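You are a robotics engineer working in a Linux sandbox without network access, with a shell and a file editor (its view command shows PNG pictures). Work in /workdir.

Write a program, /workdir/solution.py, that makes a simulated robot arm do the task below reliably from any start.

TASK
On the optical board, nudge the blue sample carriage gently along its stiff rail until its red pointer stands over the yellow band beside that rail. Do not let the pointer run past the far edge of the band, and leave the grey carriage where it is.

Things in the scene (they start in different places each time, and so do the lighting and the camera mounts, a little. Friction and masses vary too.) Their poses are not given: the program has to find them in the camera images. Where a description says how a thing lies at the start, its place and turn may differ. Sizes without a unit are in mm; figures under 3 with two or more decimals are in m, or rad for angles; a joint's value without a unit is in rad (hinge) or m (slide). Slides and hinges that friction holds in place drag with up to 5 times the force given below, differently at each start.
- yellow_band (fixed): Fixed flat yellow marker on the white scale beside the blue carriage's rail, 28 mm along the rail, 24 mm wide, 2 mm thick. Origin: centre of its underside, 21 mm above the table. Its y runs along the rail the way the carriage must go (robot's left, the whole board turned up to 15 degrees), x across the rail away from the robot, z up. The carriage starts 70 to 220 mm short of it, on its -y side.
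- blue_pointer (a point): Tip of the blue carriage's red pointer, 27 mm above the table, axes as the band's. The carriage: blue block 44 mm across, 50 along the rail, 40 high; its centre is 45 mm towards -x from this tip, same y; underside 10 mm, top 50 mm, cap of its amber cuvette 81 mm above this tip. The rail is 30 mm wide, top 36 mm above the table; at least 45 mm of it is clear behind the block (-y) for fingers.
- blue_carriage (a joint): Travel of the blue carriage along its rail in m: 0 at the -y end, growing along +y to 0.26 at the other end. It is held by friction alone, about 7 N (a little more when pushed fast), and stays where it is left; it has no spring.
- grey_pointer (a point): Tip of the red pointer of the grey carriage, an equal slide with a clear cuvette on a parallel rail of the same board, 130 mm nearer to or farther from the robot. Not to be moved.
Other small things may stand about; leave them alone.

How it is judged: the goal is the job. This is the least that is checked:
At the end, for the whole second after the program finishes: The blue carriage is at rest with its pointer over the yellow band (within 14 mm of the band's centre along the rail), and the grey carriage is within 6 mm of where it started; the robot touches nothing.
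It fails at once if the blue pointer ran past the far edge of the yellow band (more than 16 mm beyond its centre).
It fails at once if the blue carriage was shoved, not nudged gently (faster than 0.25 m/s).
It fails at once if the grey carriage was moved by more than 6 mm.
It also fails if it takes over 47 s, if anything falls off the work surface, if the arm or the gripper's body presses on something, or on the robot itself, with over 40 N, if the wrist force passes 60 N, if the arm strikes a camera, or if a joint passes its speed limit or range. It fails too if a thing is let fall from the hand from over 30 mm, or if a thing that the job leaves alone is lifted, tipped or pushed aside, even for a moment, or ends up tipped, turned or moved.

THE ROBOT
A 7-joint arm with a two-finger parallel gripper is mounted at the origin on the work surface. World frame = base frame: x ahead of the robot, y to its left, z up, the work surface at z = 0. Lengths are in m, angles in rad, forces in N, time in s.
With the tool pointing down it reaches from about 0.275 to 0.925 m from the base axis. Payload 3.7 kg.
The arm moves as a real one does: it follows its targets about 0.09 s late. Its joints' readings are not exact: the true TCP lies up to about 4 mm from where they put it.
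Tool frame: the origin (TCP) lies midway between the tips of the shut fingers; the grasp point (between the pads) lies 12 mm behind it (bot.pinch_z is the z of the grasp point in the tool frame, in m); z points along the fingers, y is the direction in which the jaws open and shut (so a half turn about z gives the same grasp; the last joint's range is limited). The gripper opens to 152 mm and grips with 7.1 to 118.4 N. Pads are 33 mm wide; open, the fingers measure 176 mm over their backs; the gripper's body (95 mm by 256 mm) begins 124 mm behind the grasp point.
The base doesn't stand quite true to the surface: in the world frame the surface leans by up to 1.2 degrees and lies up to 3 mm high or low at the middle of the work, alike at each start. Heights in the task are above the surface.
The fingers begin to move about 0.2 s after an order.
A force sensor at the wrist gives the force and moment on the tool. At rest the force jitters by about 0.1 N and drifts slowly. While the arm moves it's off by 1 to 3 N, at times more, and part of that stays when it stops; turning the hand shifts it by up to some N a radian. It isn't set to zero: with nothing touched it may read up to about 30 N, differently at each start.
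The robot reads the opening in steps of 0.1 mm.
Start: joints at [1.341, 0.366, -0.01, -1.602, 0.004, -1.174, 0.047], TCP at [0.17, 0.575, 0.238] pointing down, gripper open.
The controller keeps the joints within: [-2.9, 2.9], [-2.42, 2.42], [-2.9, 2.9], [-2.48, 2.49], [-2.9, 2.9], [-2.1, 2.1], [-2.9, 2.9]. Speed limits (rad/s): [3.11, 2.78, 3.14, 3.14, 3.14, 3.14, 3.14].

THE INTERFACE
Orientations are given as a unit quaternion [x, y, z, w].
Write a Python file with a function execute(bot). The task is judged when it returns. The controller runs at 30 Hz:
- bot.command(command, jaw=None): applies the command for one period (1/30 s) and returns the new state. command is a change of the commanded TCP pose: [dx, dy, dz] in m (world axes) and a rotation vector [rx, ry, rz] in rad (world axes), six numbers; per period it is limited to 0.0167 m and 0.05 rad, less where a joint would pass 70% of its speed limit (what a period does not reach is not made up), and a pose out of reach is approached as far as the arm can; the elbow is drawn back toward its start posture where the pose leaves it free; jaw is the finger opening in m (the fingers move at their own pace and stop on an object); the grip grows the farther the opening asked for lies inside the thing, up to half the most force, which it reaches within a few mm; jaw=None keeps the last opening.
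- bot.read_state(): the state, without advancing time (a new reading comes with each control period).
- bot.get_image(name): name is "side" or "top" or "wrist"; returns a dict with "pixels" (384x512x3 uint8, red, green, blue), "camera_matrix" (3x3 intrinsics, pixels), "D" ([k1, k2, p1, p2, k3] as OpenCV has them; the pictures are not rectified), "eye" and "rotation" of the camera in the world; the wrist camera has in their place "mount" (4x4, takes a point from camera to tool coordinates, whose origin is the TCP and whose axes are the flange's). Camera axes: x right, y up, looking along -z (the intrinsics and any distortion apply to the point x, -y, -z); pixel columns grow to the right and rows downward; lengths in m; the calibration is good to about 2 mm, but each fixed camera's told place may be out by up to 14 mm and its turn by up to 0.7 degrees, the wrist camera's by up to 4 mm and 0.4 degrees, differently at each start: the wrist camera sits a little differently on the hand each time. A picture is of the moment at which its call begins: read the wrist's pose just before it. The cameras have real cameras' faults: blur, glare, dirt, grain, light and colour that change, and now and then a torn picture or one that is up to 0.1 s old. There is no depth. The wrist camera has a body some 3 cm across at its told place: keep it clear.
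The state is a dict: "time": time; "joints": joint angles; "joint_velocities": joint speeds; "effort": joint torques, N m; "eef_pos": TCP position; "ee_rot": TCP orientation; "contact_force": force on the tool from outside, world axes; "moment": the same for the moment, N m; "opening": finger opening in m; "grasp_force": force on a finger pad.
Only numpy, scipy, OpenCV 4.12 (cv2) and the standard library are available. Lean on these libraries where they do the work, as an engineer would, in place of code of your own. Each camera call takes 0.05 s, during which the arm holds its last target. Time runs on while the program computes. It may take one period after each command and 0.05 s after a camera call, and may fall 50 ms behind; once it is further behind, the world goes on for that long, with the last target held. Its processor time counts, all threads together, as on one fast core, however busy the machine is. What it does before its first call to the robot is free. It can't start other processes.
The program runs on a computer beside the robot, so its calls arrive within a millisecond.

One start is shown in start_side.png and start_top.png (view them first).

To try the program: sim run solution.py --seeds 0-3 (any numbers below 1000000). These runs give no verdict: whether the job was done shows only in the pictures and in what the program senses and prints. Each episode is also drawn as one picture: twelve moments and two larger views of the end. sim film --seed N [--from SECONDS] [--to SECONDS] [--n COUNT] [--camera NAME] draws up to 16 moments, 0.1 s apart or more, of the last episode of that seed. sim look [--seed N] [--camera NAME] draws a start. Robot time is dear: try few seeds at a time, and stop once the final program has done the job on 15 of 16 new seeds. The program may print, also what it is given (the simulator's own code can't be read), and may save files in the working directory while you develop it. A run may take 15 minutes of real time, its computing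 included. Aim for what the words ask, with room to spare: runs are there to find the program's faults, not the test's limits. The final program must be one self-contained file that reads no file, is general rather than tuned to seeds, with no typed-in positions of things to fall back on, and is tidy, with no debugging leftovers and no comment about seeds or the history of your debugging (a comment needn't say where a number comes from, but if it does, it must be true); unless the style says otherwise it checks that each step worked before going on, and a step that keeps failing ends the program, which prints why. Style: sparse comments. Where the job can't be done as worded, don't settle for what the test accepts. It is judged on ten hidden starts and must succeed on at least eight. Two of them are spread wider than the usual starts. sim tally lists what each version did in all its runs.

View /workdir/start_side.png

View /workdir/start_top.png

```bash
cd /workdir; ls -la; sim --help; sim run --help; sim look --help; sim film --help; nproc; python3 -c "import cv2,scipy;print(cv2.__version__,scipy.__version__)"
```

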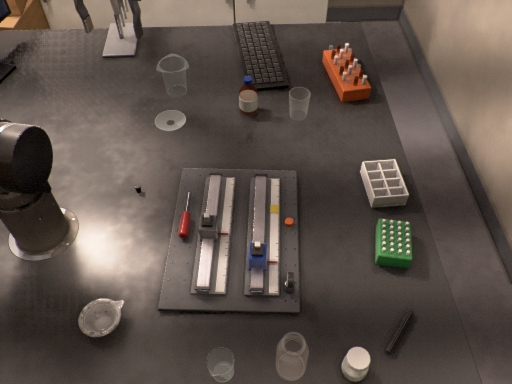

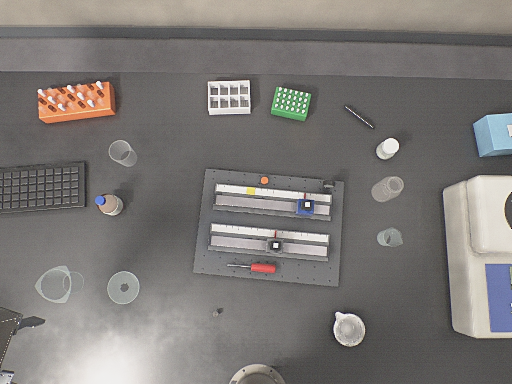

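```text
total 588
drwxr-xr-x  3 agent agent   4096 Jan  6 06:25 .
drwxr-xr-x 23 root  root    4096 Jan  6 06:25 ..
drwxr-xr-x  2 agent agent   4096 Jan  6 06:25 pics
-rw-r--r--  1 agent agent 263884 Jan  1  1970 start_side.png
-rw-r--r--  1 agent agent 323548 Jan  1  1970 start_top.png
usage: sim [-h] {run,look,film,tally} ...

positional arguments:
  {run,look,film,tally}

options:
  -h, --help            show this help message and exit
usage: sim run [-h] [--seeds SEEDS] [--film] program

positional arguments:
  program

options:
  -h, --help     show this help message and exit
  --seeds SEEDS
  --film
usage: sim look [-h] [--seed SEED] [--camera CAMERA]

options:
  -h, --help       show this help message and exit
  --seed SEED
  --camera CAMERA
usage: sim film [-h] [--seed SEED] [--from START] [--to STOP] [--n N]
                [--camera CAMERA]

options:
  -h, --help       show this help message and exit
  --seed SEED
  --from START
  --to STOP
  --n N
  --camera CAMERA
4
4.12.0 1.16.1
```

```bash
cd /workdir; for s in 1 2 3 4 5 6; do sim look --seed $s --camera top; done; sim look --seed 1 --camera wrist; sim look --seed 1; ls pics; sim tally
```

```text
picture: /workdir/pics/look_1.png
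picture: /workdir/pics/look_2.png
picture: /workdir/pics/look_3.png
picture: /workdir/pics/look_4.png
picture: /workdir/pics/look_5.png
picture: /workdir/pics/look_6.png
picture: /workdir/pics/look_7.png
picture: /workdir/pics/look_8.png
look_1.png
look_2.png
look_3.png
look_4.png
look_5.png
look_6.png
look_7.png
look_8.png
no runs yet
```

```bash
cd /workdir; python3 -c "
import cv2,numpy as np
I=[cv2.imread(f'pics/look_{i}.png') for i in range(1,9)]
print([i.shape for i in I])
cv2.imwrite('m.png',np.vstack([np.hstack(I[0:3]),np.hstack(I[3:6]),np.hstack([I[6],I[7][:384,:512],I[6]*0])]))"
```

View /workdir/m.png

```text
[(384, 512, 3), (384, 512, 3), (384, 512, 3), (384, 512, 3), (384, 512, 3), (384, 512, 3), (384, 512, 3), (384, 512, 3)]
```

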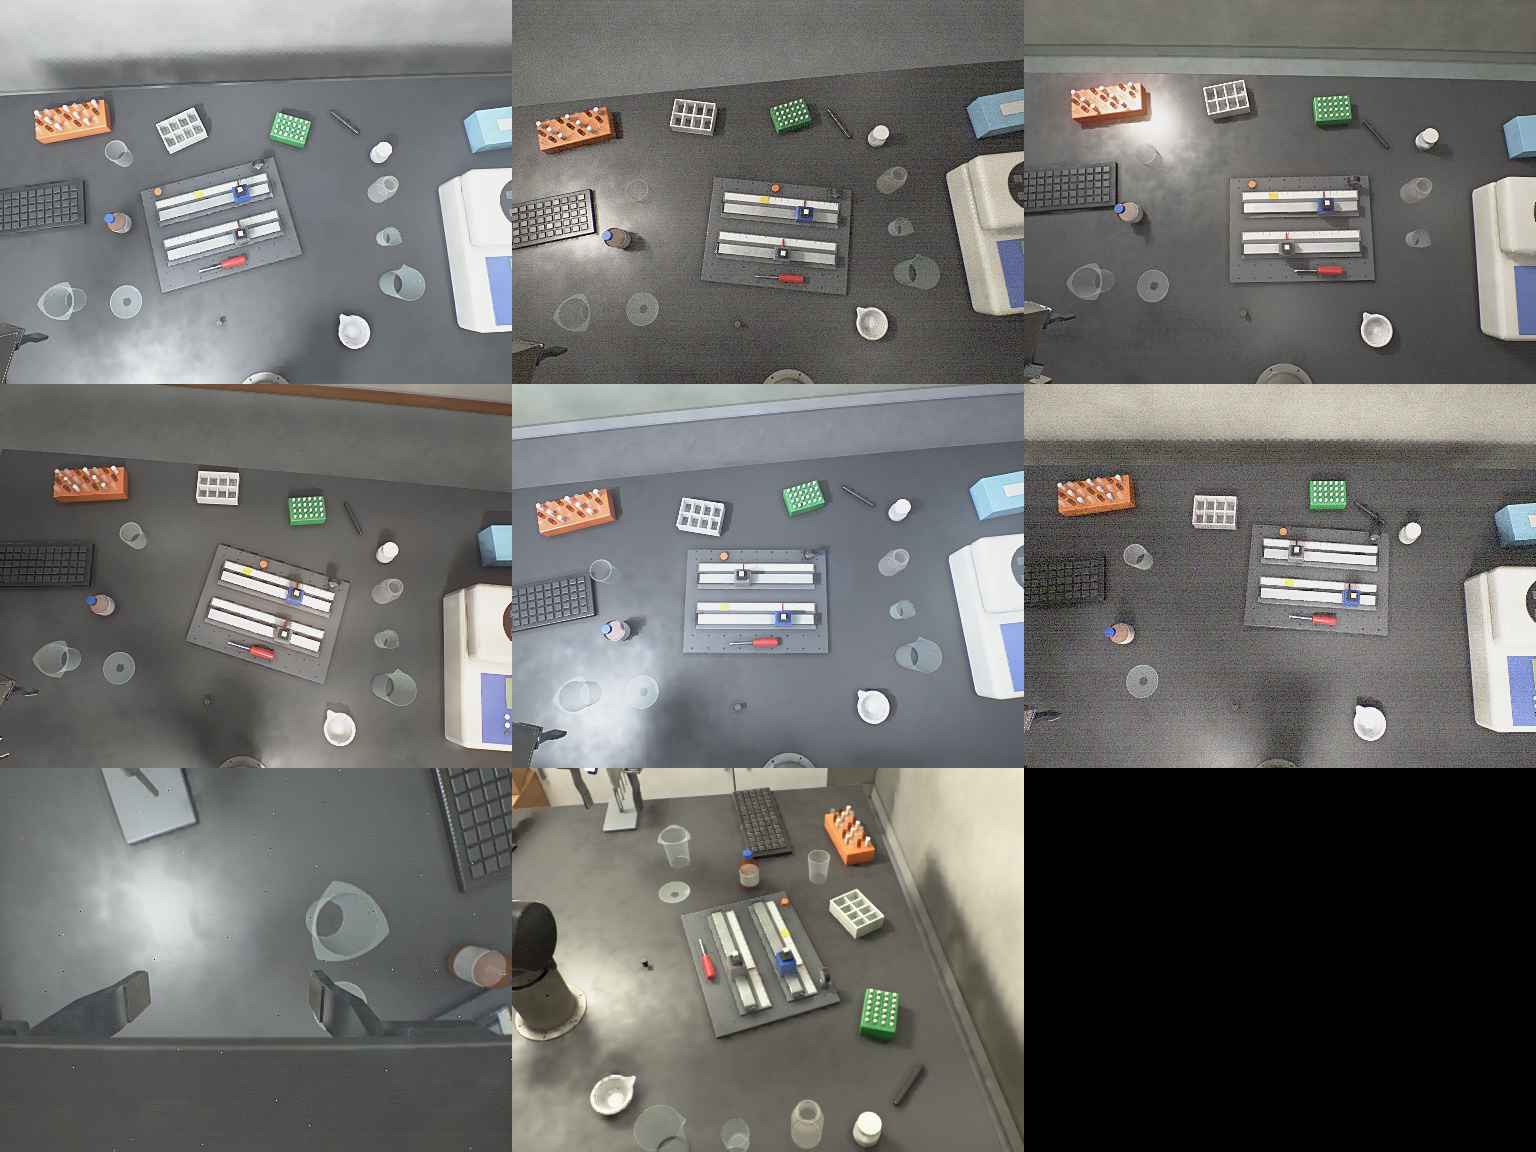

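```bash
cd /workdir; mkdir -p d; cat > p0.py <<'E'
import numpy as np,pickle,os,time
def execute(bot):
    np.set_printoptions(precision=4,suppress=True)
    s=bot.read_state(); print(s, bot.pinch_z)
    o={}
    for n in ['top','side','wrist']:
        im=bot.get_image(n); o[n]=im
        print(n,{k:v for k,v in im.items() if k!='pixels'})
    pickle.dump(o,open('/workdir/d/p0_%d.pkl'%len(os.listdir('/workdir/d')),'wb'))
E
sim run p0.py --seeds 1; ls d
```

```text
seed 1: ran (1.45 s)
  peaks (forces smoothed over 0.04 s; joint_speed as a share of its limit): {'wrist_N': 0.05, 'joint_speed': 0.0}
  printed:
    {'time': 0.0, 'joints': array([ 1.3408,  0.3669, -0.01  , -1.6026,  0.004 , -1.1737,  0.0468]), 'joint_velocities': array([-0.0028, -0.0002,  0.0036,  0.0029,  0.0019,  0.0024,  0.0017]), 'effort': array([ -0.3935, -50.2327,  -2.6537,  21.196 ,  -1.1784,  -0.0272,
             0.0178]), 'eef_pos': array([0.1701, 0.5749, 0.2378]), 'ee_rot': array([ 0.8012,  0.5984, -0.0006,  0.0004]), 'contact_force': array([ 1.0011, -6.8414, -3.0438]), 'moment': array([-0.0731,  0.0131, -0.0728]), 'grasp_force': 0.0, 'opening': 0.15244} -0.0115
    top {'camera_matrix': array([[370.4907,   0.    , 255.6653],
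           [  0.    , 370.3307, 195.948 ],
           [  0.    ,   0.    ,   1.    ]]), 'D': array([-0.0074, -0.0532, -0.0006,  0.    ,  0.0362]), 'eye': array([ 0.3713, -0.0032,  1.2021]), 'rotation': array([-0.0821,  0.0648,  0.7182, -0.6879])}
    side {'camera_matrix': array([[484.0533,   0.    , 268.94  ],
           [  0.    , 484.0533, 202.9133],
           [  0.    ,   0.    ,   1.    ]]), 'D': array([-0.0024,  0.    ,  0.    ,  0.    ,  0.    ]), 'eye': array([ 0.5629, -0.8029,  1.0476]), 'rotation': array([ 0.3366, -0.0043, -0.0554,  0.94  ])}
    wrist {'camera_matrix': array([[266.9867,   0.    , 255.5   ],
           [  0.    , 270.7733, 191.5   ],
           [  0.    ,   0.    ,   1.    ]]), 'D': array([-0.0428, -0.001 ,  0.    ,  0.    ,  0.    ]), 'mount': array([[ 0.0015,  0.9765,  0.2155,  0.0774],
           [ 1.    , -0.0017,  0.0005,  0.023 ],
           [ 0.0009,  0.2155, -0.9765, -0.2437],
           [ 0.    ,  0.    ,  0.    ,  1.    ]])}
1 run
p0_0.pkl
```

```bash
cd /workdir; cat > v.py <<'E'
import pickle,cv2,numpy as np
from scipy.spatial.transform import Rotation as R
def rect(im,eye,rot,z,x0,x1,y0,y1,res):
    xs=np.arange(x1,x0,-res);ys=np.arange(y1,y0,-res)
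    X,Y=np.meshgrid(xs,ys,indexing='ij')
    P=(np.stack([X,Y,X*0+z],-1).reshape(-1,3)-eye)@rot*[1,-1,-1]
    uv=cv2.projectPoints(P,np.zeros(3),np.zeros(3),im['camera_matrix'],im['D'])[0].reshape(*X.shape,2).astype('f4')
    return cv2.remap(im['pixels'],uv,None,cv2.INTER_CUBIC)
if __name__=='__main__':
    o=pickle.load(open('d/p0_0.pkl','rb'))
    L=[rect(o[n],o[n]['eye'],R.from_quat(o[n]['rotation']).as_matrix(),.03,.3,.8,-.3,.3,.0007) for n in['top','side']]
    cv2.imwrite('m.png',np.hstack(L)[...,::-1])
E
python3 v.py
```

View /workdir/m.png

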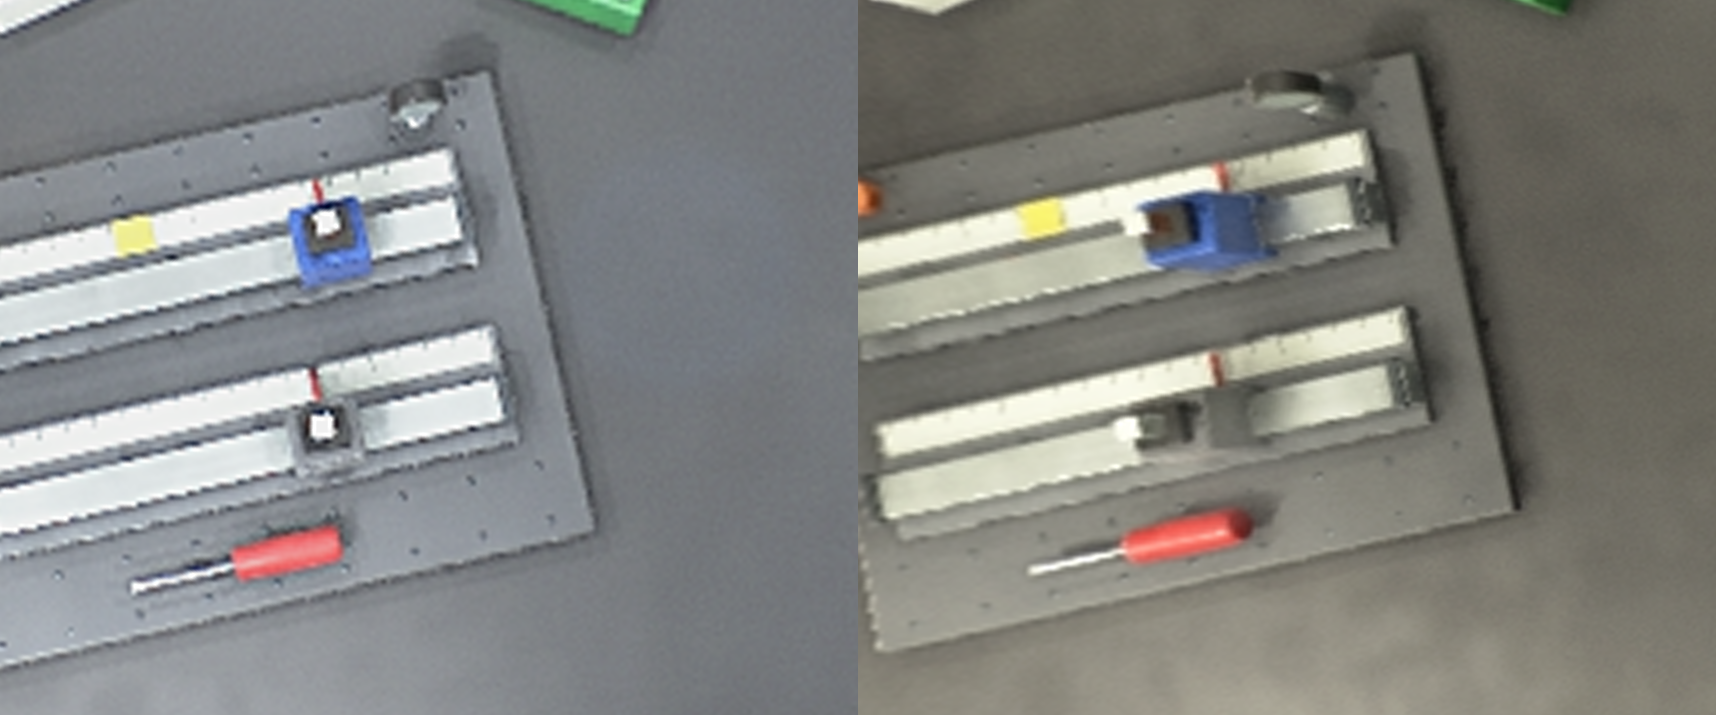

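```bash
cd /workdir; cat > p1.py <<'E'
import numpy as np,pickle,os,time
from scipy.spatial.transform import Rotation as R
def execute(bot):
    np.set_printoptions(precision=4,suppress=True)
    s=bot.read_state(); c=[s['eef_pos'].copy(),R.from_quat(s['ee_rot'])]
    def move(p,yaw,T):
        r=R.from_euler('z',yaw)*R.from_euler('x',np.pi)
        dp=np.array(p)-c[0]; dr=(r*c[1].inv()).as_rotvec()
        u=np.linspace(0,1,int(T*30)+1); u=np.diff(u*u*(3-2*u))
        for k in u: bot.command(np.r_[dp*k,dr*k],jaw=0)
        for k in range(12): s=bot.command(np.zeros(6))
        c[0]=np.array(p);c[1]=r
        print(s['time'],s['eef_pos']-p,(R.from_quat(s['ee_rot'])*r.inv()).as_rotvec(),s['joints'],s['contact_force'],s['opening'])
    o=[]
    def snap():
        s=bot.read_state(); o.append((s,{n:bot.get_image(n) for n in['wrist','side','top']}))
    a=np.radians(13)
    move([.2,.55,.3],1.28,.8)
    move([.62,.08,.22],a,3);snap()
    move([.64,.02,.13],a,1.5);snap()
    move([.64,.02,.13],a+np.pi/2,2);snap()
    move([.62,.08,.2],a+np.pi/2,1);snap()
    pickle.dump(o,open('/workdir/d/p1.pkl','wb'))
E
sim run p1.py --seeds 1; python3 -c "
import pickle,cv2,numpy as np
o=pickle.load(open('d/p1.pkl','rb'))
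cv2.imwrite('m.png',np.vstack([np.hstack([i[n]['pixels'] for s,i in o]) for n in ['wrist','side','top']])[...,::-1])"
```

View /workdir/m.png

```text
seed 1: ran (12.2 s)
  peaks (forces smoothed over 0.04 s; joint_speed as a share of its limit): {'wrist_N': 2.05, 'joint_speed': 0.34}
  printed:
    1.2 [0.001  0.0002 0.0013] [ 0.0021 -0.0012 -0.0012] [ 1.2879  0.3044 -0.0205 -1.5391  0.0058 -1.2958 -0.0121] [ 0.8439 -6.3705 -3.0615] 0.000412
    4.6 [ 0.0016  0.0017 -0.0017] [-0.0001  0.0017  0.0007] [ 0.3277  0.4731 -0.2213 -1.5143  0.1091 -1.168  -0.1407] [ 1.1359 -6.883  -3.5497] 0.000412
    6.65 [-0.0003  0.0006 -0.0015] [-0.0002  0.002   0.0016] [ 0.1516  0.5465 -0.1074 -1.6065  0.0664 -0.9942 -0.2051] [ 0.7408 -6.6714 -2.9711] 0.000412
    9.2 [-0.0029 -0.0023 -0.0002] [-0.001   0.0033 -0.0005] [-0.0551  0.4907  0.1876 -1.6791 -0.1064 -0.9851 -1.6271] [ 1.5285 -6.4042 -2.9479] 0.000412
    10.75 [0.0005 0.     0.0025] [ 0.0015 -0.0025 -0.0023] [ 0.0875  0.4113  0.1244 -1.6174 -0.0542 -1.1135 -1.57  ] [ 1.5402 -6.3412 -3.3157] 0.000412
seed 1 drawn, picture: /workdir/pics/film_2_1.png
1 run
```

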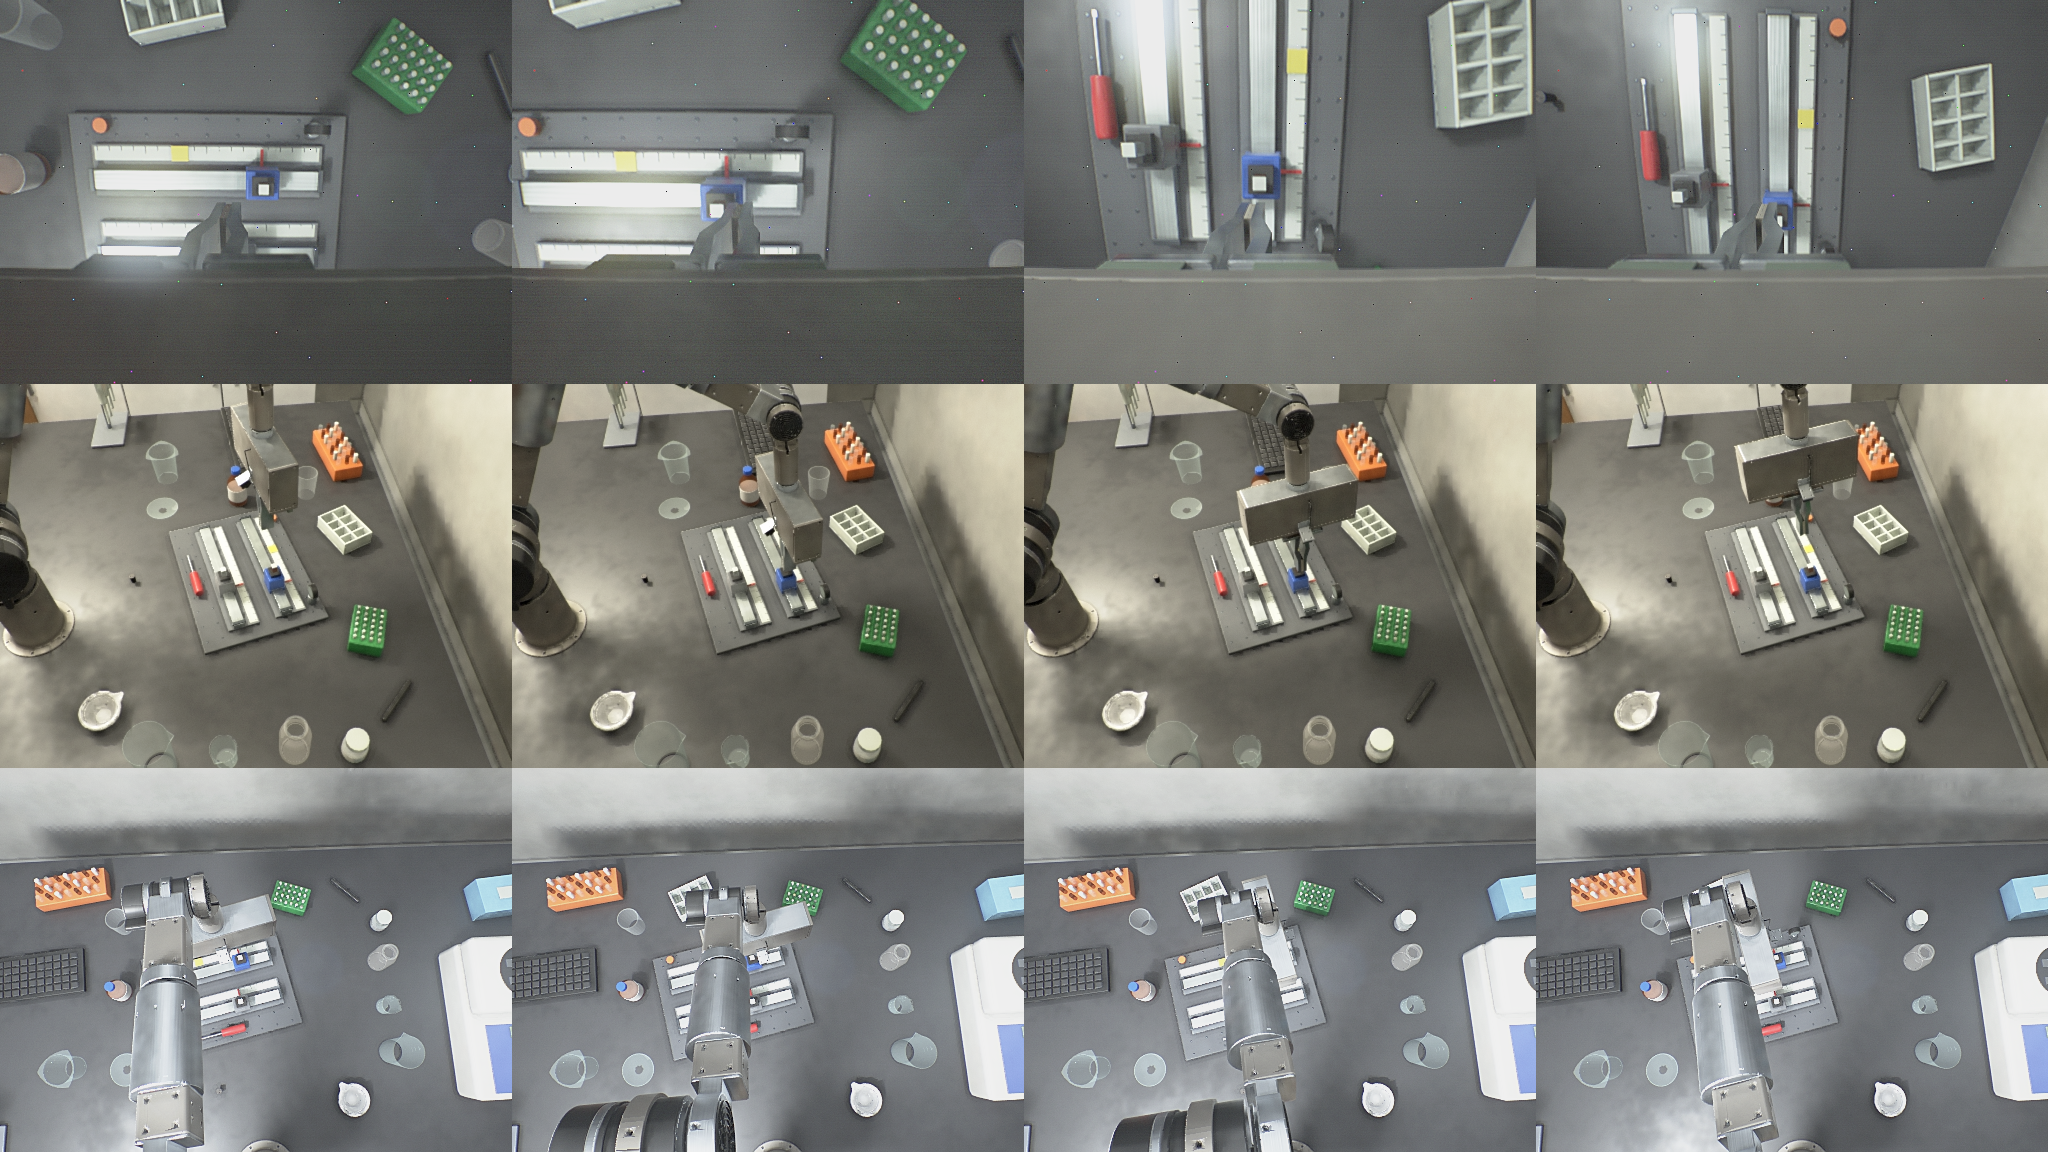

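```bash
cd /workdir; python3 -c "
import pickle,cv2,numpy as np
o=pickle.load(open('d/p1.pkl','rb'))
Z=lambda a:cv2.resize(a,(640,640),interpolation=cv2.INTER_CUBIC)
g=lambda i,n,x,y,w:Z(o[i][1][n]['pixels'][y:y+w,x:x+w])
cv2.imwrite('m.png',np.vstack([np.hstack([g(1,'wrist',160,130,150),g(2,'wrist',160,130,150),g(0,'wrist',160,130,170)]),np.hstack([g(0,'side',220,70,110),g(2,'side',225,120,110),g(3,'side',220,80,110)])])[...,::-1])"
```

View /workdir/m.png

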